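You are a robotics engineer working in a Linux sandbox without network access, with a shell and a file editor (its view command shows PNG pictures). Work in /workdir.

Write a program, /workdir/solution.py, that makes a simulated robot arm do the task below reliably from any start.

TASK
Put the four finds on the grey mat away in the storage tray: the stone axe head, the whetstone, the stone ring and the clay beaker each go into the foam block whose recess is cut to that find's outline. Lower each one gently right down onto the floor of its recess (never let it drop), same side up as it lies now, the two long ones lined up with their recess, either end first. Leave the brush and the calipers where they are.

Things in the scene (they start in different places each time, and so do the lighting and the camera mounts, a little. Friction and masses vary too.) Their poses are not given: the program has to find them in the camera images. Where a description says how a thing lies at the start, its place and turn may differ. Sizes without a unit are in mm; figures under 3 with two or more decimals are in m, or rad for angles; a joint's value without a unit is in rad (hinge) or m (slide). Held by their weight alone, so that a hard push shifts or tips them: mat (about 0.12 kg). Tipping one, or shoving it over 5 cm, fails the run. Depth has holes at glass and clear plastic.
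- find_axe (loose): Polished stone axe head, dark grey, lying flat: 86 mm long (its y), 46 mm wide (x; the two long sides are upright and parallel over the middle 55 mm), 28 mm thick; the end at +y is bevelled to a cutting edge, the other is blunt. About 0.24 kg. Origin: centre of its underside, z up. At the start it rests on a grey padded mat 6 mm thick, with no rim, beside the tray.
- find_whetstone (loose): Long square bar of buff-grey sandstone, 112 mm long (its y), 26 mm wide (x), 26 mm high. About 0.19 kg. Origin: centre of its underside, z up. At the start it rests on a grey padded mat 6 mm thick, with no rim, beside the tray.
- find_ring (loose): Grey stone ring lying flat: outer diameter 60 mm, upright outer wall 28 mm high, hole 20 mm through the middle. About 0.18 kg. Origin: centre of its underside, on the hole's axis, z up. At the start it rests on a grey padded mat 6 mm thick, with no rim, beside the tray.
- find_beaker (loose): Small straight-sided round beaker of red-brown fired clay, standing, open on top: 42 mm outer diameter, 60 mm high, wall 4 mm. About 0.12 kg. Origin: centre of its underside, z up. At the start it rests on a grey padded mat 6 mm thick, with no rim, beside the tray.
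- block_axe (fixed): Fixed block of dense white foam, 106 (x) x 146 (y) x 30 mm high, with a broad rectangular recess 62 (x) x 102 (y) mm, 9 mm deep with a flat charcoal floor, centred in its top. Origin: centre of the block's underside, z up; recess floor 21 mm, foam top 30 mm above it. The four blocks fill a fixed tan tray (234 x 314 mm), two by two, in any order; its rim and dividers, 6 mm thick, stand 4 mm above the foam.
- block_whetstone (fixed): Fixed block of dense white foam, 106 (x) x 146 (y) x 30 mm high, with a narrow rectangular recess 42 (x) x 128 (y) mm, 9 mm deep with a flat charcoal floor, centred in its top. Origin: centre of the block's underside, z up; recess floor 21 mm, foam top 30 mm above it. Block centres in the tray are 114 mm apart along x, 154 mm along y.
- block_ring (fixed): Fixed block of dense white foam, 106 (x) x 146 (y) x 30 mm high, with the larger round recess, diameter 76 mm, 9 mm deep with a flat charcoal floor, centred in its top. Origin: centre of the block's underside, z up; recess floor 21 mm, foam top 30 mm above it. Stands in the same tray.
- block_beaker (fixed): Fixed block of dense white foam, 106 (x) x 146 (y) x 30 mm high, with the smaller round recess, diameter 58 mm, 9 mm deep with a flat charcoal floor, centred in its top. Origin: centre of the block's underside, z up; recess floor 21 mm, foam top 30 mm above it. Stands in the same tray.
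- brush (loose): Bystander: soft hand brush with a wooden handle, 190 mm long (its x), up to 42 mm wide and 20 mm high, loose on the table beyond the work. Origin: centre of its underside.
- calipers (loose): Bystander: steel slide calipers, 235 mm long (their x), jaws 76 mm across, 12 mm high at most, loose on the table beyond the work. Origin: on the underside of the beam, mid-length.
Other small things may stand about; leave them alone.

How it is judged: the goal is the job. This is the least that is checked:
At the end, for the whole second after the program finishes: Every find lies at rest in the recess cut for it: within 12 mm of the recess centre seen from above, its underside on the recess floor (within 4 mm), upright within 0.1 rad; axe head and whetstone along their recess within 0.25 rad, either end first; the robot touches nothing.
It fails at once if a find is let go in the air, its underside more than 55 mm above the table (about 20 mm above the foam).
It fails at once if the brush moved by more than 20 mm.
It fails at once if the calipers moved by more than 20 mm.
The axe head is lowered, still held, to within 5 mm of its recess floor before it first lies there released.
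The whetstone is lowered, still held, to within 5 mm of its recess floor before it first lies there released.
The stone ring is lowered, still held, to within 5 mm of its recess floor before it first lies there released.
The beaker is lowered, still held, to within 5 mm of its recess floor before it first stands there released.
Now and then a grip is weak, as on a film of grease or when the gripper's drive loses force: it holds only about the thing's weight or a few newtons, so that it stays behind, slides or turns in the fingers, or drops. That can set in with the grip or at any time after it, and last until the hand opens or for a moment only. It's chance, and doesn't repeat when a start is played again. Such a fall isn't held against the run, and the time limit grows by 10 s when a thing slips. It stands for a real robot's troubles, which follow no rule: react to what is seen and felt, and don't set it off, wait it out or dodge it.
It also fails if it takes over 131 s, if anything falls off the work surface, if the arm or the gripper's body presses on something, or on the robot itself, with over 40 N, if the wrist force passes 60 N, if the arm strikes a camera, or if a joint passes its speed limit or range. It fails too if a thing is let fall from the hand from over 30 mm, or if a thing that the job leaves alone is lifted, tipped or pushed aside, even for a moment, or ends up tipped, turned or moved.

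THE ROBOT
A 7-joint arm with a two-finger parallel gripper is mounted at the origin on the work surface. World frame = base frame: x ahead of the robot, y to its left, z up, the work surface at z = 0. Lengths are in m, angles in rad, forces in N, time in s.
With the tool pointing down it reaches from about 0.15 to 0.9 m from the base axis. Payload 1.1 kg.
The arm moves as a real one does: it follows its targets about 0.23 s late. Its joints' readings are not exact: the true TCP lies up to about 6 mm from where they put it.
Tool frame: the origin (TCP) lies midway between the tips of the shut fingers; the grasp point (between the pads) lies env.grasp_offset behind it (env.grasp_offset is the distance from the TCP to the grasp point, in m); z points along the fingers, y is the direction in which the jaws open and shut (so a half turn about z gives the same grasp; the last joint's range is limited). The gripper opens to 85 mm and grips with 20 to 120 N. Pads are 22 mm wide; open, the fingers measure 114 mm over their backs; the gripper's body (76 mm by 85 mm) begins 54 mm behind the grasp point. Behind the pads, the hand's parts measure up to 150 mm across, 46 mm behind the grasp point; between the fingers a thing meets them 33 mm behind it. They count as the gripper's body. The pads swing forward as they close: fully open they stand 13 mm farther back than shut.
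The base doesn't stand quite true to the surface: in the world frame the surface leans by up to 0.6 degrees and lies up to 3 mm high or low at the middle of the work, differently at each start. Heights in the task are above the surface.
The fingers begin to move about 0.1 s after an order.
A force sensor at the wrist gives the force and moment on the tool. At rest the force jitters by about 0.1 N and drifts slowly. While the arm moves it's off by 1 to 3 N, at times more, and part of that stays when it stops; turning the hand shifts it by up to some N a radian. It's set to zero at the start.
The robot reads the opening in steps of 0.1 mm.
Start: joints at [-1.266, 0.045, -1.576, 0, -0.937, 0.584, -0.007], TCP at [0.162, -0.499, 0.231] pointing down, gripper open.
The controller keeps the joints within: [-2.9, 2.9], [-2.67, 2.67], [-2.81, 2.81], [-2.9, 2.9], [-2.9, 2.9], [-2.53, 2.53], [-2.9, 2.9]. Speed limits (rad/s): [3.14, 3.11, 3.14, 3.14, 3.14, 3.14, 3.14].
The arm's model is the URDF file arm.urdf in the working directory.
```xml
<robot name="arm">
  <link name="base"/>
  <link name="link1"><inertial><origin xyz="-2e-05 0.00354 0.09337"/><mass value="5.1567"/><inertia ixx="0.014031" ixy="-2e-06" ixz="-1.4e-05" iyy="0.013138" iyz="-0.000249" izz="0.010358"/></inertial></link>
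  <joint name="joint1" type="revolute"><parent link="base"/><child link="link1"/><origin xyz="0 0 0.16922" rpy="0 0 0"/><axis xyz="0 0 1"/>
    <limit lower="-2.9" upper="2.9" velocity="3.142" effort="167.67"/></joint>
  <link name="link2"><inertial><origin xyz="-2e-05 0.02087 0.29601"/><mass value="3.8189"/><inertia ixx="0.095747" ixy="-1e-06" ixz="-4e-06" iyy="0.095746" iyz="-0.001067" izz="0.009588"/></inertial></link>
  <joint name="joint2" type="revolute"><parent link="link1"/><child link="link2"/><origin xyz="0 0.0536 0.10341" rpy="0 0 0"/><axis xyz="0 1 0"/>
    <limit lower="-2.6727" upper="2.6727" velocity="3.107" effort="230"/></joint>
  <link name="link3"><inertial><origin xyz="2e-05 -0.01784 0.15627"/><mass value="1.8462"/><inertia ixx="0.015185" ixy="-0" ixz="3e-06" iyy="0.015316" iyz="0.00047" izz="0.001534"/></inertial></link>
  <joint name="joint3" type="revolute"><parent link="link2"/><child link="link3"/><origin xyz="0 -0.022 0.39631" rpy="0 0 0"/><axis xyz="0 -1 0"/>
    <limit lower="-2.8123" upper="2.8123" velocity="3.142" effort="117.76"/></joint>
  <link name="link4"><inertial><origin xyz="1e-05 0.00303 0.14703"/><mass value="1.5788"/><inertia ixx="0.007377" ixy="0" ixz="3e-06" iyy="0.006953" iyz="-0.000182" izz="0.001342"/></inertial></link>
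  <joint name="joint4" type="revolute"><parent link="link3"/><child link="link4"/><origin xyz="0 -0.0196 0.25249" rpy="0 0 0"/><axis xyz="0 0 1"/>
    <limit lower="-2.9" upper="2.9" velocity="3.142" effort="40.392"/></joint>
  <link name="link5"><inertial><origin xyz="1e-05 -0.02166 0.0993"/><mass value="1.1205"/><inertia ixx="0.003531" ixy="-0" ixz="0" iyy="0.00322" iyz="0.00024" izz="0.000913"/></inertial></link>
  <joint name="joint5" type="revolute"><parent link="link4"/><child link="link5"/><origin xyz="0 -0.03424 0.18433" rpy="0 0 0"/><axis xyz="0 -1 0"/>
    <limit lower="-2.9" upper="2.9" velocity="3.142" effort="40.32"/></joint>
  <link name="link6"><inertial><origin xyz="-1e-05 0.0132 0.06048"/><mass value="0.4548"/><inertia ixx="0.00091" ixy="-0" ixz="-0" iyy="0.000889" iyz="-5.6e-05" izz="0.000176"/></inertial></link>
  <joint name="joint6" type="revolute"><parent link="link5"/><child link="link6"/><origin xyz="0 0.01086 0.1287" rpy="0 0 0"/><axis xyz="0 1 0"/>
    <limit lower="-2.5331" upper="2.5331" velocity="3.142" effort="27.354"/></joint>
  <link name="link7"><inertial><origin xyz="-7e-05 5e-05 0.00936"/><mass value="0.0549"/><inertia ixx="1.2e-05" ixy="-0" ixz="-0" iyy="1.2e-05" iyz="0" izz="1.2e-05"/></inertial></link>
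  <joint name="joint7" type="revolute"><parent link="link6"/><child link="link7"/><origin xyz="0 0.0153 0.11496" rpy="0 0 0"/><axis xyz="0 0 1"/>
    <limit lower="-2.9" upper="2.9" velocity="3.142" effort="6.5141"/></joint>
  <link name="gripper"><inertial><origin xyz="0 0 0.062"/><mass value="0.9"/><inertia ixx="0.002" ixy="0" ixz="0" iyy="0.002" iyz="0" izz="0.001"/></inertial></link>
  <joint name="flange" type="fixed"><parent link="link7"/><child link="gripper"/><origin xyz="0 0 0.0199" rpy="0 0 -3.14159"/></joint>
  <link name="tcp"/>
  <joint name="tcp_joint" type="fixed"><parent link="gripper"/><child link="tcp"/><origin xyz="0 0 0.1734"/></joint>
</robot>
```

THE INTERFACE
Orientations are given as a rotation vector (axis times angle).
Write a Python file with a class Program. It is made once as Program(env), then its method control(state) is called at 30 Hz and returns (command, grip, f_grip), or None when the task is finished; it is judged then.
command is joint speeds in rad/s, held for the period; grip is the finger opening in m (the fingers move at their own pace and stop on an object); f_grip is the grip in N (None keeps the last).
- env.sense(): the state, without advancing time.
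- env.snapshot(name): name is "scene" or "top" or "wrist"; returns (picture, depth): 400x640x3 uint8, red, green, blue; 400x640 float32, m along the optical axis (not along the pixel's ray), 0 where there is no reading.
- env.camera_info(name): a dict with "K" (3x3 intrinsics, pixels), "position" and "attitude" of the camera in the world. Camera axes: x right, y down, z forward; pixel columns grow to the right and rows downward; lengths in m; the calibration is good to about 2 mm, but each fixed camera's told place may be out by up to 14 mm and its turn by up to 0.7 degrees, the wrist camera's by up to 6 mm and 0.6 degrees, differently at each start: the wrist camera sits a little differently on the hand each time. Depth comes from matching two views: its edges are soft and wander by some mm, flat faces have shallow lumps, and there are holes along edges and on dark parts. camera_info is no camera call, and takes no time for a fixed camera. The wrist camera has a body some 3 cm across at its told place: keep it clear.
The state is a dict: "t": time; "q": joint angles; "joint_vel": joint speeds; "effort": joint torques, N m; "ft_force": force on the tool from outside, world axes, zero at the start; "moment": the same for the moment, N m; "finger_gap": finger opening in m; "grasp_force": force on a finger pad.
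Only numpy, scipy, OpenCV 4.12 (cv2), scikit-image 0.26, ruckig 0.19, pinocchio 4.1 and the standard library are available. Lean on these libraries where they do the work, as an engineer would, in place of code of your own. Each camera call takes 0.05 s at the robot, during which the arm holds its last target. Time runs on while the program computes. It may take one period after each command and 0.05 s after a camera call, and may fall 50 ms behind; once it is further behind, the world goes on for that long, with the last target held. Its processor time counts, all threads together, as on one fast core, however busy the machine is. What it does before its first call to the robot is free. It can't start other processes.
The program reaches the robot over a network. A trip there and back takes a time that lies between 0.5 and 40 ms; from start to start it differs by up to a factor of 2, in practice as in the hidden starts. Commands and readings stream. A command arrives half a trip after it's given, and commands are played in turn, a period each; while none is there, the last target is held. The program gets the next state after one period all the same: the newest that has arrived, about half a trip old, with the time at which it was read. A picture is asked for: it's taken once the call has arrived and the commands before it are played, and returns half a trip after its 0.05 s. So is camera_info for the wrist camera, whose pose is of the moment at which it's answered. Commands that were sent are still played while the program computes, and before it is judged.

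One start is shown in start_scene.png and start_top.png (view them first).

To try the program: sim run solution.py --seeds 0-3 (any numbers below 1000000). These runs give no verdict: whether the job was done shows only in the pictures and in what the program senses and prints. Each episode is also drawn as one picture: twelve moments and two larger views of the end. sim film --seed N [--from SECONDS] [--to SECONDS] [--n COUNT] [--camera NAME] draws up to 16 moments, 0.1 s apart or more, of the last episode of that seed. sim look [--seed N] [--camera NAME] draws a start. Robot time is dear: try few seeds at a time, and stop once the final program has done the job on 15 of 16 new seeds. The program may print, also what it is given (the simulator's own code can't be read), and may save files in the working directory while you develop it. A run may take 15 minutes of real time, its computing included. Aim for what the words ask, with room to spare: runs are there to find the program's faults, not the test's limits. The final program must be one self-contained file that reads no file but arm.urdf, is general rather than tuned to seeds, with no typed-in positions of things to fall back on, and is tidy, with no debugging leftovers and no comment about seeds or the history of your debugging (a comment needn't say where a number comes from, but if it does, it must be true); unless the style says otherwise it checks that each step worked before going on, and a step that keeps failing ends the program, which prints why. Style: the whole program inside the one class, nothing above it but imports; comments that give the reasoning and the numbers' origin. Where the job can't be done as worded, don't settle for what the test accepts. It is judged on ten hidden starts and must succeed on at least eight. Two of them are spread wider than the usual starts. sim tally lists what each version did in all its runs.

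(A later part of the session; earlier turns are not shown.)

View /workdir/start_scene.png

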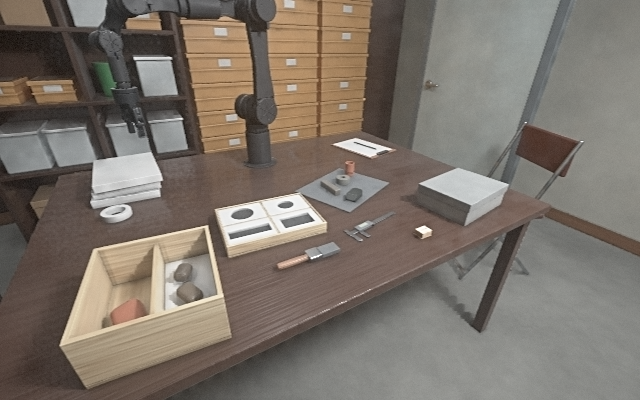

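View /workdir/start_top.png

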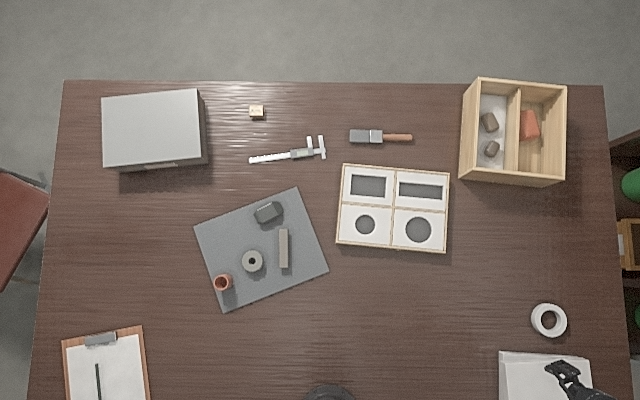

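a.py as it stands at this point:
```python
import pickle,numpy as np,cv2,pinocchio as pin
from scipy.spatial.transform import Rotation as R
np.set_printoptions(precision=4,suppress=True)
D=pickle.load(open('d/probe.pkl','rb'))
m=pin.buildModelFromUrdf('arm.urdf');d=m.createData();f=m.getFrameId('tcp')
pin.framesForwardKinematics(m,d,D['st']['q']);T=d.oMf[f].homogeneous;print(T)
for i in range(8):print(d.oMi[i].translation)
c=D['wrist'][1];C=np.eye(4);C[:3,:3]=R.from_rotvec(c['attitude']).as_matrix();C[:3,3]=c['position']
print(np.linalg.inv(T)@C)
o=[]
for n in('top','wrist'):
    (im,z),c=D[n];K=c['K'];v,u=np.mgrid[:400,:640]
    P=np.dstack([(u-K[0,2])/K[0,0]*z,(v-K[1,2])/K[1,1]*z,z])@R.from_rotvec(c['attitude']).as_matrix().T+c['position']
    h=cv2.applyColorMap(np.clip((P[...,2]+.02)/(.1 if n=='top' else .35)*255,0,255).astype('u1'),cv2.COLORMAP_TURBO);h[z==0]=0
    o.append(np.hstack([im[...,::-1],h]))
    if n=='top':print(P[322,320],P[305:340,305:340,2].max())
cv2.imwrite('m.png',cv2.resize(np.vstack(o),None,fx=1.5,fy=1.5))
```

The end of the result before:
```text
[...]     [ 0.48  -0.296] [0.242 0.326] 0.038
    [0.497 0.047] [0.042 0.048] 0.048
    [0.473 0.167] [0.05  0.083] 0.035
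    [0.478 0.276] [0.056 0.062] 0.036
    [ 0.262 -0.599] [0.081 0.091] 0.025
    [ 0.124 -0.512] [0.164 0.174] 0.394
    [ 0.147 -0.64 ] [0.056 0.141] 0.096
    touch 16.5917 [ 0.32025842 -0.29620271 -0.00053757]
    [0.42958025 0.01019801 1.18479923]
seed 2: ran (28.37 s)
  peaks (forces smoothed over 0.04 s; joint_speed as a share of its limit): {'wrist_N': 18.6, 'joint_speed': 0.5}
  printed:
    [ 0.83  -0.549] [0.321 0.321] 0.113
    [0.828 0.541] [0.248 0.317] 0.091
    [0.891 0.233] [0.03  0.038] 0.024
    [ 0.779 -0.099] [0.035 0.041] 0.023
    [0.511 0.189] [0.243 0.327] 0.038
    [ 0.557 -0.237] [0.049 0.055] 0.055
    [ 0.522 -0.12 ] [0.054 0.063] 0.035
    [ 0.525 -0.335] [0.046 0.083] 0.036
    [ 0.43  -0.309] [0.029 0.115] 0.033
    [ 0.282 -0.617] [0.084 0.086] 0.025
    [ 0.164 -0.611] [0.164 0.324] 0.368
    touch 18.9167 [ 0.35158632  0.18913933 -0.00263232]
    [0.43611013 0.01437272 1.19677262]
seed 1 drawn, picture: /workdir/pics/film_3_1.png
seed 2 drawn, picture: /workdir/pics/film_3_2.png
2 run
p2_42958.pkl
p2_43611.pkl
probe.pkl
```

```bash
cd /workdir; cat > u.py <<'E'
import pickle,numpy as np,cv2,pinocchio as pin,glob,sys
from scipy.spatial.transform import Rotation as R
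np.set_printoptions(precision=4,suppress=True,linewidth=160)
m=pin.buildModelFromUrdf('arm.urdf');d=m.createData();f=m.getFrameId('tcp')
def fk(q):
    pin.framesForwardKinematics(m,d,q);return d.oMf[f].homogeneous.copy()
def cam(c):
    C=np.eye(4);C[:3,:3]=R.from_rotvec(c['attitude']).as_matrix();C[:3,3]=c['position'];return C
def cloud(z,c,C=None):
    K=c['K'];v,u=np.mgrid[:400,:640];C=cam(c) if C is None else C
    return np.dstack([(u-K[0,2])/K[0,0]*z,(v-K[1,2])/K[1,1]*z,z])@C[:3,:3].T+C[:3,3]
def col(h,a,b,ok):
    o=cv2.applyColorMap(np.clip((np.nan_to_num(h)-a)/(b-a)*255,0,255).astype('u1'),cv2.COLORMAP_TURBO);o[~ok]=0;return o
E
cat > a.py <<'E'
from u import *
S,L=pickle.load(open('d/p2_42958.pkl','rb'))
o=[]
for t,im,z,c,st in S[1:]:
    X=np.linalg.inv(fk(st['q']))@cam(c);print(t,X[:3,3],R.from_matrix(X[:3,:3]).as_rotvec(),c['K'][0],st['finger_gap'])
    o.append(np.hstack([im[...,::-1],col(cloud(z,c)[...,2],-.01,.07,z>0)]))
cv2.imwrite('m.png',np.vstack([o[1],o[2],o[4]]));cv2.imwrite('m2.png',np.vstack(o[-4:]))
for st,q in L:
    if 14.3<st['t']<17.3: print('%.2f'%st['t'],fk(q)[:3,3],fk(st['q'])[:3,3],st['ft_force'])
print([(round(st['t'],2),st['finger_gap']) for st,q in L if 0.001<st['finger_gap']<.085])
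E
python a.py
```

View /workdir/m.png

View /workdir/m2.png

```text
start [ 0.0807  0.0053 -0.1417] [-0.2496 -0.2497  1.5572] [290.4255   0.     315.7887] 0.08497199999999999
tray [ 0.0807  0.0053 -0.1417] [-0.2496 -0.2497  1.5572] [290.4255   0.     315.7887] 0.08497199999999999
tray [ 0.0807  0.0053 -0.1417] [-0.2496 -0.2497  1.5572] [290.4255   0.     315.7887] 0.08497199999999999
tray [ 0.0807  0.0053 -0.1417] [-0.2496 -0.2497  1.5572] [290.4255   0.     315.7887] 0.08497199999999999
shut [ 0.0807  0.0053 -0.1417] [-0.2496 -0.2497  1.5572] [290.4255   0.     315.7887] 0.0
table [ 0.0807  0.0053 -0.1417] [-0.2496 -0.2497  1.5572] [290.4255   0.     315.7887] 0.0
table [ 0.0807  0.0053 -0.1417] [-0.2496 -0.2497  1.5572] [290.4255   0.     315.7887] 0.0
find [ 0.0807  0.0053 -0.1417] [-0.2496 -0.2497  1.5572] [290.4255   0.     315.7887] 0.08497199999999999
find [ 0.0807  0.0053 -0.1417] [-0.2496 -0.2497  1.5572] [290.4255   0.     315.7887] 0.08497199999999999
find [ 0.0807  0.0053 -0.1417] [-0.2496 -0.2497  1.5572] [290.4255   0.     315.7887] 0.08497199999999999
find [ 0.0807  0.0053 -0.1417] [-0.2496 -0.2497  1.5573] [290.4255   0.     315.7887] 0.08497199999999999
find [ 0.0807  0.0053 -0.1417] [-0.2496 -0.2497  1.5572] [290.4255   0.     315.7887] 0.08497199999999999
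14.32 [ 0.3198 -0.2956  0.0152] [ 0.3202 -0.2962  0.0176] [0.3219 1.6429 0.2707]
14.36 [ 0.3198 -0.2956  0.0149] [ 0.3202 -0.2962  0.0173] [0.0871 1.4093 0.2643]
14.39 [ 0.3198 -0.2956  0.0147] [ 0.3202 -0.2962  0.0171] [0.3451 1.3757 0.0744]
14.43 [ 0.3198 -0.2956  0.0144] [ 0.3202 -0.2962  0.0168] [ 0.5382  1.3868 -0.1634]
14.46 [ 0.3198 -0.2956  0.0141] [ 0.3202 -0.2962  0.0165] [ 0.1459  1.8538 -0.4173]
14.49 [ 0.3198 -0.2956  0.0139] [ 0.3202 -0.2962  0.0163] [0.2822 1.648  0.0312]
14.53 [ 0.3198 -0.2956  0.0136] [ 0.3202 -0.2962  0.016 ] [ 0.007   1.7    -0.1769]
14.56 [ 0.3198 -0.2956  0.0133] [ 0.3202 -0.2962  0.0157] [ 0.2765  1.8572 -0.2236]
14.59 [ 0.3198 -0.2956  0.0131] [ 0.3202 -0.2962  0.0155] [ 0.461   1.6773 -0.1936]
14.62 [ 0.3198 -0.2956  0.0128] [ 0.3202 -0.2962  0.0152] [ 0.5492  1.7429 -0.0653]
14.66 [ 0.3198 -0.2956  0.0125] [ 0.3202 -0.2962  0.0149] [ 0.5249  1.5771 -0.0687]
14.69 [ 0.3198 -0.2956  0.0123] [ 0.3202 -0.2962  0.0147] [ 0.5355  1.352  -0.1371]
14.72 [ 0.3198 -0.2956  0.012 ] [ 0.3202 -0.2962  0.0144] [0.3941 1.4973 0.099 ]
14.76 [ 0.3198 -0.2956  0.0117] [ 0.3202 -0.2962  0.0141] [ 0.6892  1.7759 -0.0443]
14.79 [ 0.3198 -0.2956  0.0115] [ 0.3202 -0.2962  0.0139] [0.7563 1.1762 0.0895]
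14.82 [ 0.3198 -0.2956  0.0112] [ 0.3202 -0.2962  0.0136] [0.6046 1.1632 0.2645]
14.86 [ 0.3198 -0.2956  0.0109] [ 0.3202 -0.2962  0.0133] [0.5804 1.5323 0.3201]
14.89 [ 0.3198 -0.2956  0.0106] [ 0.3202 -0.2962  0.0131] [ 0.6365  1.4438 -0.0483]
14.93 [ 0.3198 -0.2956  0.0104] [ 0.3202 -0.2962  0.0128] [0.2541 1.3728 0.1301]
14.96 [ 0.3198 -0.2956  0.0101] [ 0.3202 -0.2962  0.0125] [ 0.2359  1.3832 -0.1186]
14.99 [ 0.3198 -0.2956  0.0098] [ 0.3202 -0.2962  0.0123] [0.4037 1.5149 0.275 ]
15.03 [ 0.3198 -0.2956  0.0096] [ 0.3202 -0.2962  0.012 ] [0.4901 0.8516 0.0553]
15.06 [ 0.3198 -0.2956  0.0093] [ 0.3202 -0.2962  0.0117] [0.5706 1.5427 0.0109]
15.09 [ 0.3198 -0.2956  0.009 ] [ 0.3202 -0.2962  0.0115] [0.3802 0.9726 0.4259]
15.12 [ 0.3198 -0.2956  0.0088] [ 0.3202 -0.2962  0.0112] [0.2074 0.9628 0.3132]
15.16 [ 0.3198 -0.2956  0.0085] [ 0.3202 -0.2962  0.0109] [0.2711 1.1334 0.2469]
15.19 [ 0.3198 -0.2956  0.0082] [ 0.3202 -0.2962  0.0107] [ 0.1828  0.9738 -0.2096]
15.22 [ 0.3198 -0.2956  0.008 ] [ 0.3202 -0.2962  0.0104] [ 0.3718  1.1935 -0.1726]
15.26 [ 0.3198 -0.2956  0.0077] [ 0.3202 -0.2962  0.0101] [ 0.4959  1.4291 -0.3755]
15.29 [ 0.3198 -0.2956  0.0074] [ 0.3202 -0.2962  0.0099] [ 0.2493  1.3709 -0.2172]
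15.32 [ 0.3198 -0.2956  0.0072] [ 0.3202 -0.2962  0.0096] [ 0.5432  1.1956 -0.3709]
15.36 [ 0.3198 -0.2956  0.0069] [ 0.3202 -0.2962  0.0093] [ 0.5887  1.0483 -0.0998]
15.39 [ 0.3198 -0.2956  0.0066] [ 0.3202 -0.2962  0.0091] [0.5476 1.0924 0.111 ]
15.43 [ 0.3198 -0.2956  0.0064] [ 0.3202 -0.2962  0.0088] [0.6751 0.928  0.3484]
15.46 [ 0.3198 -0.2956  0.0061] [ 0.3202 -0.2962  0.0085] [0.4819 1.0892 0.0924]
15.49 [ 0.3198 -0.2956  0.0058] [ 0.3202 -0.2962  0.0083] [0.5646 1.0475 0.0539]
15.53 [ 0.3198 -0.2956  0.0056] [ 0.3202 -0.2962  0.008 ] [ 0.3237  1.3738 -0.0169]
15.56 [ 0.3198 -0.2956  0.0053] [ 0.3202 -0.2962  0.0077] [ 0.399   1.0071 -0.0116]
15.59 [ 0.3198 -0.2956  0.005 ] [ 0.3202 -0.2962  0.0075] [ 0.2486  1.146  -0.2704]
15.62 [ 0.3198 -0.2956  0.0048] [ 0.3202 -0.2962  0.0072] [ 0.2181  1.1084 -0.4026]
15.66 [ 0.3198 -0.2956  0.0045] [ 0.3202 -0.2962  0.0069] [ 0.2235  1.3729 -0.2495]
15.69 [ 0.3198 -0.2956  0.0042] [ 0.3202 -0.2962  0.0067] [ 0.4407  1.2738 -0.41  ]
15.72 [ 0.3198 -0.2956  0.004 ] [ 0.3202 -0.2962  0.0064] [ 0.2898  1.1288 -0.2743]
15.76 [ 0.3198 -0.2956  0.0037] [ 0.3202 -0.2962  0.0061] [ 0.2274  1.6422 -0.4207]
15.79 [ 0.3198 -0.2956  0.0034] [ 0.3202 -0.2962  0.0059] [ 0.3612  1.4309 -0.2969]
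15.82 [ 0.3198 -0.2956  0.0032] [ 0.3202 -0.2962  0.0056] [ 0.2317  1.6229 -0.4432]
15.86 [ 0.3198 -0.2956  0.0029] [ 0.3203 -0.2962  0.0053] [-0.1854  1.4076 -0.1593]
15.89 [ 0.3198 -0.2956  0.0026] [ 0.3202 -0.2962  0.0051] [ 0.0189  1.3405 -0.4859]
15.93 [ 0.3198 -0.2956  0.0024] [ 0.3202 -0.2962  0.0048] [ 0.0819  1.5987 -0.2924]
15.96 [ 0.3198 -0.2956  0.0021] [ 0.3202 -0.2962  0.0045] [-0.1003  1.2942  0.1687]
15.99 [ 0.3198 -0.2956  0.0018] [ 0.3203 -0.2962  0.0043] [ 0.0798  1.0491 -0.113 ]
16.02 [ 0.3198 -0.2956  0.0016] [ 0.3203 -0.2962  0.004 ] [-0.1812  1.3462  0.1829]
16.06 [ 0.3198 -0.2956  0.0013] [ 0.3203 -0.2962  0.0037] [-0.0316  0.812  -0.3221]
16.09 [ 0.3198 -0.2956  0.001 ] [ 0.3203 -0.2962  0.0035] [-0.2666  0.8507 -0.1122]
16.12 [ 0.3198 -0.2956  0.0008] [ 0.3203 -0.2962  0.0032] [-0.0842  1.0205 -0.0579]
16.16 [ 0.3198 -0.2956  0.0005] [ 0.3203 -0.2962  0.0029] [0.1057 1.3612 0.0223]
16.19 [ 0.3198 -0.2956  0.0002] [ 0.3203 -0.2962  0.0027] [0.0939 1.0648 0.0533]
16.23 [ 0.3198 -0.2956 -0.    ] [ 0.3203 -0.2962  0.0024] [-0.222   1.3446  0.2489]
16.26 [ 0.3198 -0.2956 -0.0003] [ 0.3202 -0.2962  0.0021] [0.2037 1.3316 0.2655]
16.29 [ 0.3198 -0.2956 -0.0006] [ 0.3202 -0.2962  0.0019] [0.3042 1.5243 0.3261]
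16.32 [ 0.3198 -0.2956 -0.0008] [ 0.3203 -0.2962  0.0016] [0.4324 1.5334 0.2539]
16.36 [ 0.3198 -0.2956 -0.0011] [ 0.3203 -0.2962  0.0013] [0.1261 1.2979 0.0342]
16.39 [ 0.3198 -0.2956 -0.0014] [ 0.3203 -0.2962  0.001 ] [0.273  1.3603 0.0847]
16.43 [ 0.3198 -0.2956 -0.0016] [ 0.3202 -0.2962  0.0008] [0.445  0.9213 0.117 ]
16.46 [ 0.3198 -0.2956 -0.0019] [ 0.3203 -0.2962  0.0005] [ 0.2121  1.1415 -0.0572]
16.49 [ 0.3198 -0.2956 -0.0022] [ 0.3203 -0.2962  0.0002] [-0.0032  1.2739  0.1953]
16.52 [ 0.3198 -0.2956 -0.0024] [ 0.3203 -0.2962 -0.    ] [ 0.1197  1.2425 -0.2587]
16.56 [ 0.3198 -0.2956 -0.0027] [ 0.3203 -0.2962 -0.0003] [ 0.2438  1.2697 -0.4076]
16.59 [ 0.3198 -0.2956 -0.003 ] [ 0.3203 -0.2962 -0.0005] [-0.0243  1.6035  3.4457]
16.62 [ 0.3198 -0.2956 -0.0019] [ 0.3203 -0.2962 -0.0006] [-1.2639  2.7828 13.5934]
16.66 [ 0.3198 -0.2956  0.0011] [ 0.3203 -0.2962 -0.0006] [-1.4532  3.1115 15.5713]
16.69 [ 0.3198 -0.2956  0.0059] [ 0.3203 -0.2962 -0.0006] [-1.4709  2.86   15.9848]
16.73 [ 0.3198 -0.2956  0.0122] [ 0.3203 -0.2962 -0.0006] [-1.6754  3.0195 15.8072]
16.76 [ 0.3198 -0.2956  0.0198] [ 0.3203 -0.2962 -0.0006] [-1.5451  2.872  15.6949]
16.79 [ 0.3198 -0.2956  0.0284] [ 0.3203 -0.2962 -0.0005] [-0.9157  2.3273  6.3431]
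16.82 [ 0.3198 -0.2956  0.0379] [ 0.3203 -0.2962  0.0001] [ 0.6298  1.2005 -0.9622]
16.86 [ 0.3198 -0.2956  0.0479] [ 0.3196 -0.2956  0.0015] [ 1.3107  1.169  -2.1788]
16.89 [ 0.3198 -0.2956  0.0583] [ 0.3182 -0.2942  0.0044] [ 1.0408  1.3867 -1.4936]
16.93 [ 0.3198 -0.2956  0.0688] [ 0.3171 -0.2932  0.009 ] [ 1.0987  1.7735 -0.7305]
16.96 [ 0.3198 -0.2956  0.0791] [ 0.3169 -0.2929  0.0152] [0.7011 1.4802 0.8714]
16.99 [ 0.3198 -0.2956  0.0892] [ 0.3174 -0.2933  0.0226] [-0.5786  1.6303  0.5508]
17.02 [ 0.3198 -0.2956  0.0986] [ 0.3181 -0.294   0.0308] [0.8788 1.5106 0.2814]
17.06 [ 0.3198 -0.2956  0.1072] [ 0.3187 -0.2946  0.0396] [-0.2066  1.0238 -1.2944]
17.09 [ 0.3198 -0.2956  0.1148] [ 0.3192 -0.295   0.0487] [ 0.3856  1.4616 -0.7706]
17.12 [ 0.3198 -0.2956  0.1211] [ 0.3196 -0.2954  0.058 ] [ 0.3798  1.8414 -0.1891]
17.16 [ 0.3198 -0.2956  0.1259] [ 0.32   -0.2957  0.0672] [1.3046 2.7567 0.0976]
17.19 [ 0.3198 -0.2956  0.1289] [ 0.3203 -0.296   0.0763] [ 0.548   2.8359 -1.937 ]
17.23 [ 0.3198 -0.2956  0.13  ] [ 0.3206 -0.2963  0.085 ] [ 0.7266  1.8346 -1.749 ]
17.26 [ 0.3201 -0.2955  0.13  ] [ 0.3208 -0.2965  0.0931] [-0.2393 -0.1169 -0.5682]
17.29 [ 0.3208 -0.2951  0.13  ] [ 0.3209 -0.2966  0.1005] [1.0186 0.5063 0.2487]
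[(0.23, 0.08497199999999999), (0.26, 0.08497199999999999), (0.38, 0.08497199999999999), (0.42, 0.08497199999999999), (0.45, 0.08497199999999999), (0.48, 0.08497199999999999), (0.52, 0.08497199999999999), (0.55, 0.08497199999999999), (0.58, 0.08497199999999999), (0.62, 0.08497199999999999), (0.65, 0.08497199999999999), (0.68, 0.08497199999999999), (0.72, 0.08497199999999999), (0.75, 0.08497199999999999), (0.78, 0.08497199999999999), (0.82, 0.08497199999999999), (0.85, 0.08497199999999999), (0.88, 0.08497199999999999), (0.92, 0.08497199999999999), (0.95, 0.08497199999999999), (0.98, 0.08497199999999999), (1.02, 0.08497199999999999), (1.05, 0.08497199999999999), (1.08, 0.08497199999999999), (1.12, 0.08497199999999999), (1.15, 0.08497199999999999), (1.18, 0.08497199999999999), (1.22, 0.08497199999999999), (1.25, 0.08497199999999999), (1.28, 0.08497199999999999), (1.32, 0.08497199999999999), (1.35, 0.08497199999999999), (1.38, 0.08497199999999999), (1.42, 0.08497199999999999), (1.45, 0.08497199999999999), (1.48, 0.08497199999999999), (1.52, 0.08497199999999999), (1.55, 0.08497199999999999), (1.58, 0.08497199999999999), (1.62, 0.08497199999999999), (1.65, 0.08497199999999999), (1.68, 0.08497199999999999), (1.72, 0.08497199999999999), (1.75, 0.08497199999999999), (1.78, 0.08497199999999999), (1.82, 0.08497199999999999), (1.85, 0.08497199999999999), (1.88, 0.08497199999999999), (1.92, 0.08497199999999999), (1.95, 0.08497199999999999), (1.98, 0.08497199999999999), (2.02, 0.08497199999999999), (2.05, 0.08497199999999999), (2.08, 0.08497199999999999), (2.12, 0.08497199999999999), (2.15, 0.08497199999999999), (2.18, 0.08497199999999999), (2.22, 0.08497199999999999), (2.25, 0.08497199999999999), (2.28, 0.08497199999999999), (2.32, 0.08497199999999999), (2.35, 0.08497199999999999), (2.38, 0.08497199999999999), (2.42, 0.08497199999999999), (2.45, 0.08497199999999999), (2.48, 0.08497199999999999), (2.52, 0.08497199999999999), (2.55, 0.08497199999999999), (2.58, 0.08497199999999999),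 (2.62, 0.08497199999999999), (2.65, 0.08497199999999999), (2.68, 0.08497199999999999), (2.72, 0.08497199999999999), (2.75, 0.08497199999999999), (2.78, 0.08497199999999999), (2.82, 0.08497199999999999), (2.94, 0.08497199999999999), (2.98, 0.08497199999999999), (3.01, 0.08497199999999999), (3.04, 0.08497199999999999), (3.08, 0.08497199999999999), (3.11, 0.08497199999999999), (3.14, 0.08497199999999999), (3.17, 0.08497199999999999), (3.21, 0.08497199999999999), (3.24, 0.08497199999999999), (3.27, 0.08497199999999999), (3.31, 0.08497199999999999), (3.34, 0.08497199999999999), (3.38, 0.08497199999999999), (3.41, 0.08497199999999999), (3.44, 0.08497199999999999), (3.48, 0.08497199999999999), (3.51, 0.08497199999999999), (3.54, 0.08497199999999999), (3.58, 0.08497199999999999), (3.61, 0.08497199999999999), (3.64, 0.08497199999999999), (3.67, 0.08497199999999999), (3.71, 0.08497199999999999), (3.74, 0.08497199999999999), (3.77, 0.08497199999999999), (3.81, 0.08497199999999999), (3.84, 0.08497199999999999), (3.88, 0.08497199999999999), (3.91, 0.08497199999999999), (3.94, 0.08497199999999999), (3.98, 0.08497199999999999), (4.01, 0.08497199999999999), (4.04, 0.08497199999999999), (4.08, 0.08497199999999999), (4.11, 0.08497199999999999), (4.14, 0.08497199999999999), (4.17, 0.08497199999999999), (4.21, 0.08497199999999999), (4.24, 0.08497199999999999), (4.28, 0.08497199999999999), (4.31, 0.08497199999999999), (4.34, 0.08497199999999999), (4.38, 0.08497199999999999), (4.41, 0.08497199999999999), (4.44, 0.08497199999999999), (4.47, 0.08497199999999999), (4.51, 0.08497199999999999), (4.54, 0.08497199999999999), (4.58, 0.08497199999999999), (4.61, 0.08497199999999999), (4.64, 0.08497199999999999), (4.67, 0.08497199999999999), (4.71, 0.08497199999999999), (4.74, 0.08497199999999999), (4.78, 0.08497199999999999), (4.81, 0.08497199999999999), (4.84, 0.08497199999999999), (4.88, 0.08497199999999999), (4.91, 0.08497199999999999), (4.94, 0.08497199999999999), (4.97, 0.08497199999999999),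 (5.01, 0.08497199999999999), (5.04, 0.08497199999999999), (5.08, 0.08497199999999999), (5.2, 0.08497199999999999), (5.23, 0.08497199999999999), (5.27, 0.08497199999999999), (5.3, 0.08497199999999999), (5.33, 0.08497199999999999), (5.37, 0.08497199999999999), (5.4, 0.08497199999999999), (5.43, 0.08497199999999999), (5.47, 0.08497199999999999), (5.5, 0.08497199999999999), (5.53, 0.08497199999999999), (5.57, 0.08497199999999999), (5.6, 0.08497199999999999), (5.63, 0.08497199999999999), (5.67, 0.08497199999999999), (5.7, 0.08497199999999999), (5.73, 0.08497199999999999), (5.77, 0.08497199999999999), (5.8, 0.08497199999999999), (5.83, 0.08497199999999999), (5.87, 0.08497199999999999), (5.9, 0.08497199999999999), (5.93, 0.08497199999999999), (5.97, 0.08497199999999999), (6.0, 0.08497199999999999), (6.03, 0.08497199999999999), (6.07, 0.08497199999999999), (6.1, 0.08497199999999999), (6.13, 0.08497199999999999), (6.17, 0.08497199999999999), (6.2, 0.08497199999999999), (6.23, 0.08497199999999999), (6.27, 0.08497199999999999), (6.3, 0.08497199999999999), (6.33, 0.08497199999999999), (6.37, 0.08497199999999999), (6.4, 0.08497199999999999), (6.43, 0.08497199999999999), (6.47, 0.08497199999999999), (6.5, 0.08497199999999999), (6.53, 0.08497199999999999), (6.57, 0.08497199999999999), (6.6, 0.08497199999999999), (6.63, 0.08497199999999999), (6.67, 0.08497199999999999), (6.7, 0.08497199999999999), (6.73, 0.08497199999999999), (6.77, 0.08497199999999999), (6.8, 0.08497199999999999), (6.83, 0.08497199999999999), (6.87, 0.08497199999999999), (6.9, 0.08497199999999999), (6.93, 0.08497199999999999), (6.97, 0.08497199999999999), (7.0, 0.08497199999999999), (7.03, 0.08497199999999999), (7.07, 0.08497199999999999), (7.1, 0.08497199999999999), (7.13, 0.08497199999999999), (7.17, 0.08497199999999999), (7.2, 0.08497199999999999), (7.23, 0.08497199999999999), (7.27, 0.08497199999999999), (7.3, 0.08497199999999999), (7.33, 0.08497199999999999), (7.37, 0.08497199999999999), (7.4, 0.08497199999999999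), (7.43, 0.08497199999999999), (7.47, 0.08497199999999999), (7.5, 0.08497199999999999), (7.53, 0.08497199999999999), (7.57, 0.08497199999999999), (7.6, 0.08497199999999999), (7.63, 0.08497199999999999), (7.67, 0.08497199999999999), (7.7, 0.08497199999999999), (7.73, 0.08497199999999999), (7.77, 0.08497199999999999), (7.8, 0.08497199999999999), (7.83, 0.08497199999999999), (7.87, 0.08497199999999999), (7.9, 0.08497199999999999), (7.93, 0.08497199999999999), (7.97, 0.08497199999999999), (8.0, 0.08497199999999999), (8.03, 0.08497199999999999), (8.07, 0.08497199999999999), (8.1, 0.08497199999999999), (8.13, 0.08497199999999999), (8.17, 0.08497199999999999), (8.2, 0.08497199999999999), (8.23, 0.08497199999999999), (8.27, 0.08497199999999999), (8.3, 0.08497199999999999), (8.33, 0.08497199999999999), (8.37, 0.08497199999999999), (8.4, 0.08497199999999999), (8.43, 0.08497199999999999), (8.47, 0.08497199999999999), (8.5, 0.08497199999999999), (8.53, 0.08497199999999999), (8.57, 0.08497199999999999), (8.6, 0.08497199999999999), (8.63, 0.08497199999999999), (8.67, 0.08497199999999999), (8.7, 0.08497199999999999), (8.73, 0.08497199999999999), (8.77, 0.08497199999999999), (8.8, 0.08497199999999999), (8.83, 0.08497199999999999), (8.87, 0.08497199999999999), (8.9, 0.08497199999999999), (9.03, 0.08497199999999999), (9.06, 0.08497199999999999), (9.09, 0.08497199999999999), (9.12, 0.083658), (9.16, 0.079424), (9.19, 0.075044), (9.22, 0.070518), (9.26, 0.065846), (9.29, 0.061028), (9.32, 0.056064), (9.36, 0.0511), (9.39, 0.045989999999999996), (9.43, 0.04088), (9.46, 0.035624), (9.49, 0.030368), (9.53, 0.025112), (9.56, 0.01971), (9.59, 0.014454), (9.62, 0.009344), (9.66, 0.004234), (17.36, 0.00146), (17.39, 0.005986), (17.43, 0.010804), (17.46, 0.015768), (17.49, 0.020732), (17.52, 0.025842), (17.56, 0.030806), (17.59, 0.035769999999999996), (17.62, 0.040734), (17.66, 0.045698), (17.69, 0.050662), (17.73, 0.055626), (17.76, 0.060444), (17.79, 0.065262), (17.82, 0.069934), (17.86, 0.074606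), (17.89, 0.078986), (17.93, 0.08322), (17.96, 0.084826), (17.99, 0.08497199999999999), (18.02, 0.08497199999999999), (18.06, 0.08497199999999999), (18.09, 0.08497199999999999), (18.12, 0.08497199999999999), (18.16, 0.08497199999999999), (18.19, 0.08497199999999999), (18.23, 0.08497199999999999), (18.26, 0.08497199999999999), (18.29, 0.08497199999999999), (18.32, 0.08497199999999999), (18.36, 0.08497199999999999), (18.39, 0.08497199999999999), (18.43, 0.08497199999999999), (18.46, 0.08497199999999999), (18.49, 0.08497199999999999), (18.52, 0.08497199999999999), (18.56, 0.08497199999999999), (18.59, 0.08497199999999999), (18.62, 0.08497199999999999), (18.66, 0.08497199999999999), (18.69, 0.08497199999999999), (18.73, 0.08497199999999999), (18.76, 0.08497199999999999), (18.79, 0.08497199999999999), (18.82, 0.08497199999999999), (18.86, 0.08497199999999999), (18.89, 0.08497199999999999), (18.93, 0.08497199999999999), (18.96, 0.08497199999999999), (18.99, 0.08497199999999999), (19.02, 0.08497199999999999), (19.06, 0.08497199999999999), (19.09, 0.08497199999999999), (19.12, 0.08497199999999999), (19.16, 0.08497199999999999), (19.19, 0.08497199999999999), (19.23, 0.08497199999999999), (19.26, 0.08497199999999999), (19.29, 0.08497199999999999), (19.32, 0.08497199999999999), (19.36, 0.08497199999999999), (19.39, 0.08497199999999999), (19.43, 0.08497199999999999), (19.46, 0.08497199999999999), (19.49, 0.08497199999999999), (19.52, 0.08497199999999999), (19.56, 0.08497199999999999), (19.59, 0.08497199999999999), (19.62, 0.08497199999999999), (19.66, 0.08497199999999999), (19.69, 0.08497199999999999), (19.73, 0.08497199999999999), (19.76, 0.08497199999999999), (19.79, 0.08497199999999999), (19.82, 0.08497199999999999), (19.86, 0.08497199999999999), (19.89, 0.08497199999999999), (19.93, 0.08497199999999999), (19.96, 0.08497199999999999), (19.99, 0.08497199999999999), (20.02, 0.08497199999999999), (20.06, 0.08497199999999999), (20.09, 0.08497199999999999), (20.12, 0.08497199999999999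), (20.16, 0.08497199999999999), (20.19, 0.08497199999999999), (20.32, 0.08497199999999999), (20.35, 0.08497199999999999), (20.38, 0.08497199999999999), (20.42, 0.08497199999999999), (20.45, 0.08497199999999999), (20.48, 0.08497199999999999), (20.52, 0.08497199999999999), (20.55, 0.08497199999999999), (20.58, 0.08497199999999999), (20.62, 0.08497199999999999), (20.65, 0.08497199999999999), (20.68, 0.08497199999999999), (20.72, 0.08497199999999999), (20.75, 0.08497199999999999), (20.78, 0.08497199999999999), (20.82, 0.08497199999999999), (20.85, 0.08497199999999999), (20.88, 0.08497199999999999), (20.92, 0.08497199999999999), (20.95, 0.08497199999999999), (20.98, 0.08497199999999999), (21.02, 0.08497199999999999), (21.05, 0.08497199999999999), (21.08, 0.08497199999999999), (21.12, 0.08497199999999999), (21.15, 0.08497199999999999), (21.18, 0.08497199999999999), (21.22, 0.08497199999999999), (21.25, 0.08497199999999999), (21.28, 0.08497199999999999), (21.32, 0.08497199999999999), (21.35, 0.08497199999999999), (21.38, 0.08497199999999999), (21.42, 0.08497199999999999), (21.45, 0.08497199999999999), (21.48, 0.08497199999999999), (21.52, 0.08497199999999999), (21.55, 0.08497199999999999), (21.58, 0.08497199999999999), (21.62, 0.08497199999999999), (21.65, 0.08497199999999999), (21.68, 0.08497199999999999), (21.72, 0.08497199999999999), (21.75, 0.08497199999999999), (21.78, 0.08497199999999999), (21.82, 0.08497199999999999), (21.85, 0.08497199999999999), (21.88, 0.08497199999999999), (21.92, 0.08497199999999999), (21.95, 0.08497199999999999), (21.98, 0.08497199999999999), (22.02, 0.08497199999999999), (22.05, 0.08497199999999999), (22.08, 0.08497199999999999), (22.12, 0.08497199999999999), (22.15, 0.08497199999999999), (22.18, 0.08497199999999999), (22.22, 0.08497199999999999), (22.25, 0.08497199999999999), (22.28, 0.08497199999999999), (22.32, 0.08497199999999999), (22.35, 0.08497199999999999), (22.38, 0.08497199999999999), (22.42, 0.08497199999999999), (22.45, 0.08497199999999999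), (22.48, 0.08497199999999999), (22.52, 0.08497199999999999), (22.55, 0.08497199999999999), (22.58, 0.08497199999999999), (22.62, 0.08497199999999999), (22.65, 0.08497199999999999), (22.68, 0.08497199999999999), (22.72, 0.08497199999999999), (22.75, 0.08497199999999999), (22.78, 0.08497199999999999), (22.82, 0.08497199999999999), (22.85, 0.08497199999999999), (22.88, 0.08497199999999999), (22.92, 0.08497199999999999), (22.95, 0.08497199999999999), (22.98, 0.08497199999999999), (23.02, 0.08497199999999999), (23.05, 0.08497199999999999), (23.08, 0.08497199999999999), (23.12, 0.08497199999999999), (23.15, 0.08497199999999999), (23.18, 0.08497199999999999), (23.22, 0.08497199999999999), (23.25, 0.08497199999999999), (23.28, 0.08497199999999999), (23.32, 0.08497199999999999), (23.44, 0.08497199999999999), (23.48, 0.08497199999999999), (23.51, 0.08497199999999999), (23.54, 0.08497199999999999), (23.57, 0.08497199999999999), (23.61, 0.08497199999999999), (23.64, 0.08497199999999999), (23.68, 0.08497199999999999), (23.71, 0.08497199999999999), (23.74, 0.08497199999999999), (23.77, 0.08497199999999999), (23.81, 0.08497199999999999), (23.84, 0.08497199999999999), (23.88, 0.08497199999999999), (23.91, 0.08497199999999999), (23.94, 0.08497199999999999), (23.98, 0.08497199999999999), (24.01, 0.08497199999999999), (24.04, 0.08497199999999999), (24.07, 0.08497199999999999), (24.11, 0.08497199999999999), (24.14, 0.08497199999999999), (24.18, 0.08497199999999999), (24.21, 0.08497199999999999), (24.24, 0.08497199999999999), (24.27, 0.08497199999999999), (24.31, 0.08497199999999999), (24.34, 0.08497199999999999), (24.38, 0.08497199999999999), (24.41, 0.08497199999999999), (24.44, 0.08497199999999999), (24.48, 0.08497199999999999), (24.51, 0.08497199999999999), (24.54, 0.08497199999999999), (24.57, 0.08497199999999999), (24.61, 0.08497199999999999), (24.64, 0.08497199999999999), (24.68, 0.08497199999999999), (24.71, 0.08497199999999999), (24.74, 0.08497199999999999), (24.77, 0.08497199999999999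), (24.81, 0.08497199999999999), (24.84, 0.08497199999999999), (24.88, 0.08497199999999999), (24.91, 0.08497199999999999), (24.94, 0.08497199999999999), (24.98, 0.08497199999999999), (25.01, 0.08497199999999999), (25.04, 0.08497199999999999), (25.07, 0.08497199999999999), (25.11, 0.08497199999999999), (25.14, 0.08497199999999999), (25.18, 0.08497199999999999), (25.21, 0.08497199999999999), (25.24, 0.08497199999999999), (25.27, 0.08497199999999999), (25.31, 0.08497199999999999), (25.34, 0.08497199999999999), (25.38, 0.08497199999999999), (25.41, 0.08497199999999999), (25.44, 0.08497199999999999), (25.48, 0.08497199999999999), (25.51, 0.08497199999999999), (25.54, 0.08497199999999999), (25.57, 0.08497199999999999), (25.61, 0.08497199999999999), (25.64, 0.08497199999999999), (25.68, 0.08497199999999999), (25.71, 0.08497199999999999), (25.74, 0.08497199999999999), (25.77, 0.08497199999999999), (25.81, 0.08497199999999999), (25.84, 0.08497199999999999), (25.88, 0.08497199999999999), (25.91, 0.08497199999999999), (25.94, 0.08497199999999999), (25.98, 0.08497199999999999), (26.1, 0.08497199999999999), (26.13, 0.08497199999999999), (26.17, 0.08497199999999999), (26.2, 0.08497199999999999), (26.23, 0.08497199999999999), (26.27, 0.08497199999999999), (26.3, 0.08497199999999999), (26.33, 0.08497199999999999), (26.37, 0.08497199999999999), (26.4, 0.08497199999999999), (26.43, 0.08497199999999999), (26.47, 0.08497199999999999), (26.5, 0.08497199999999999), (26.53, 0.08497199999999999), (26.57, 0.08497199999999999), (26.6, 0.08497199999999999), (26.63, 0.08497199999999999), (26.67, 0.08497199999999999), (26.7, 0.08497199999999999), (26.73, 0.08497199999999999), (26.77, 0.08497199999999999), (26.8, 0.08497199999999999), (26.83, 0.08497199999999999), (26.87, 0.08497199999999999), (26.9, 0.08497199999999999), (26.93, 0.08497199999999999), (26.97, 0.08497199999999999), (27.0, 0.08497199999999999), (27.03, 0.08497199999999999), (27.07, 0.08497199999999999), (27.1, 0.08497199999999999),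 (27.13, 0.08497199999999999), (27.17, 0.08497199999999999), (27.2, 0.08497199999999999), (27.23, 0.08497199999999999), (27.27, 0.08497199999999999), (27.3, 0.08497199999999999), (27.33, 0.08497199999999999), (27.37, 0.08497199999999999), (27.4, 0.08497199999999999), (27.43, 0.08497199999999999), (27.47, 0.08497199999999999), (27.5, 0.08497199999999999), (27.53, 0.08497199999999999), (27.57, 0.08497199999999999), (27.6, 0.08497199999999999), (27.63, 0.08497199999999999), (27.67, 0.08497199999999999), (27.7, 0.08497199999999999), (27.73, 0.08497199999999999), (27.86, 0.08497199999999999), (27.89, 0.08497199999999999), (27.93, 0.08497199999999999), (27.96, 0.08497199999999999), (27.99, 0.08497199999999999), (28.02, 0.08497199999999999), (28.06, 0.08497199999999999), (28.09, 0.08497199999999999), (28.12, 0.08497199999999999), (28.16, 0.08497199999999999), (28.19, 0.08497199999999999), (28.23, 0.08497199999999999), (28.26, 0.08497199999999999), (28.29, 0.08497199999999999), (28.32, 0.08497199999999999), (28.36, 0.08497199999999999), (28.39, 0.08497199999999999), (28.43, 0.08497199999999999), (28.46, 0.08497199999999999), (28.49, 0.08497199999999999), (28.52, 0.08497199999999999), (28.56, 0.08497199999999999), (28.59, 0.08497199999999999), (28.62, 0.08497199999999999), (28.66, 0.08497199999999999), (28.69, 0.08497199999999999), (28.73, 0.08497199999999999), (28.76, 0.08497199999999999), (28.79, 0.08497199999999999), (28.82, 0.08497199999999999), (28.86, 0.08497199999999999), (28.89, 0.08497199999999999), (28.93, 0.08497199999999999), (28.96, 0.08497199999999999), (28.99, 0.08497199999999999), (29.02, 0.08497199999999999), (29.06, 0.08497199999999999), (29.09, 0.08497199999999999), (29.12, 0.08497199999999999), (29.16, 0.08497199999999999), (29.19, 0.08497199999999999), (29.23, 0.08497199999999999), (29.26, 0.08497199999999999), (29.29, 0.08497199999999999), (29.32, 0.08497199999999999), (29.36, 0.08497199999999999), (29.39, 0.08497199999999999), (29.43, 0.08497199999999999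), (29.46, 0.08497199999999999), (29.49, 0.08497199999999999), (29.52, 0.08497199999999999), (29.56, 0.08497199999999999), (29.59, 0.08497199999999999), (29.62, 0.08497199999999999), (29.66, 0.08497199999999999), (29.69, 0.08497199999999999)]
```

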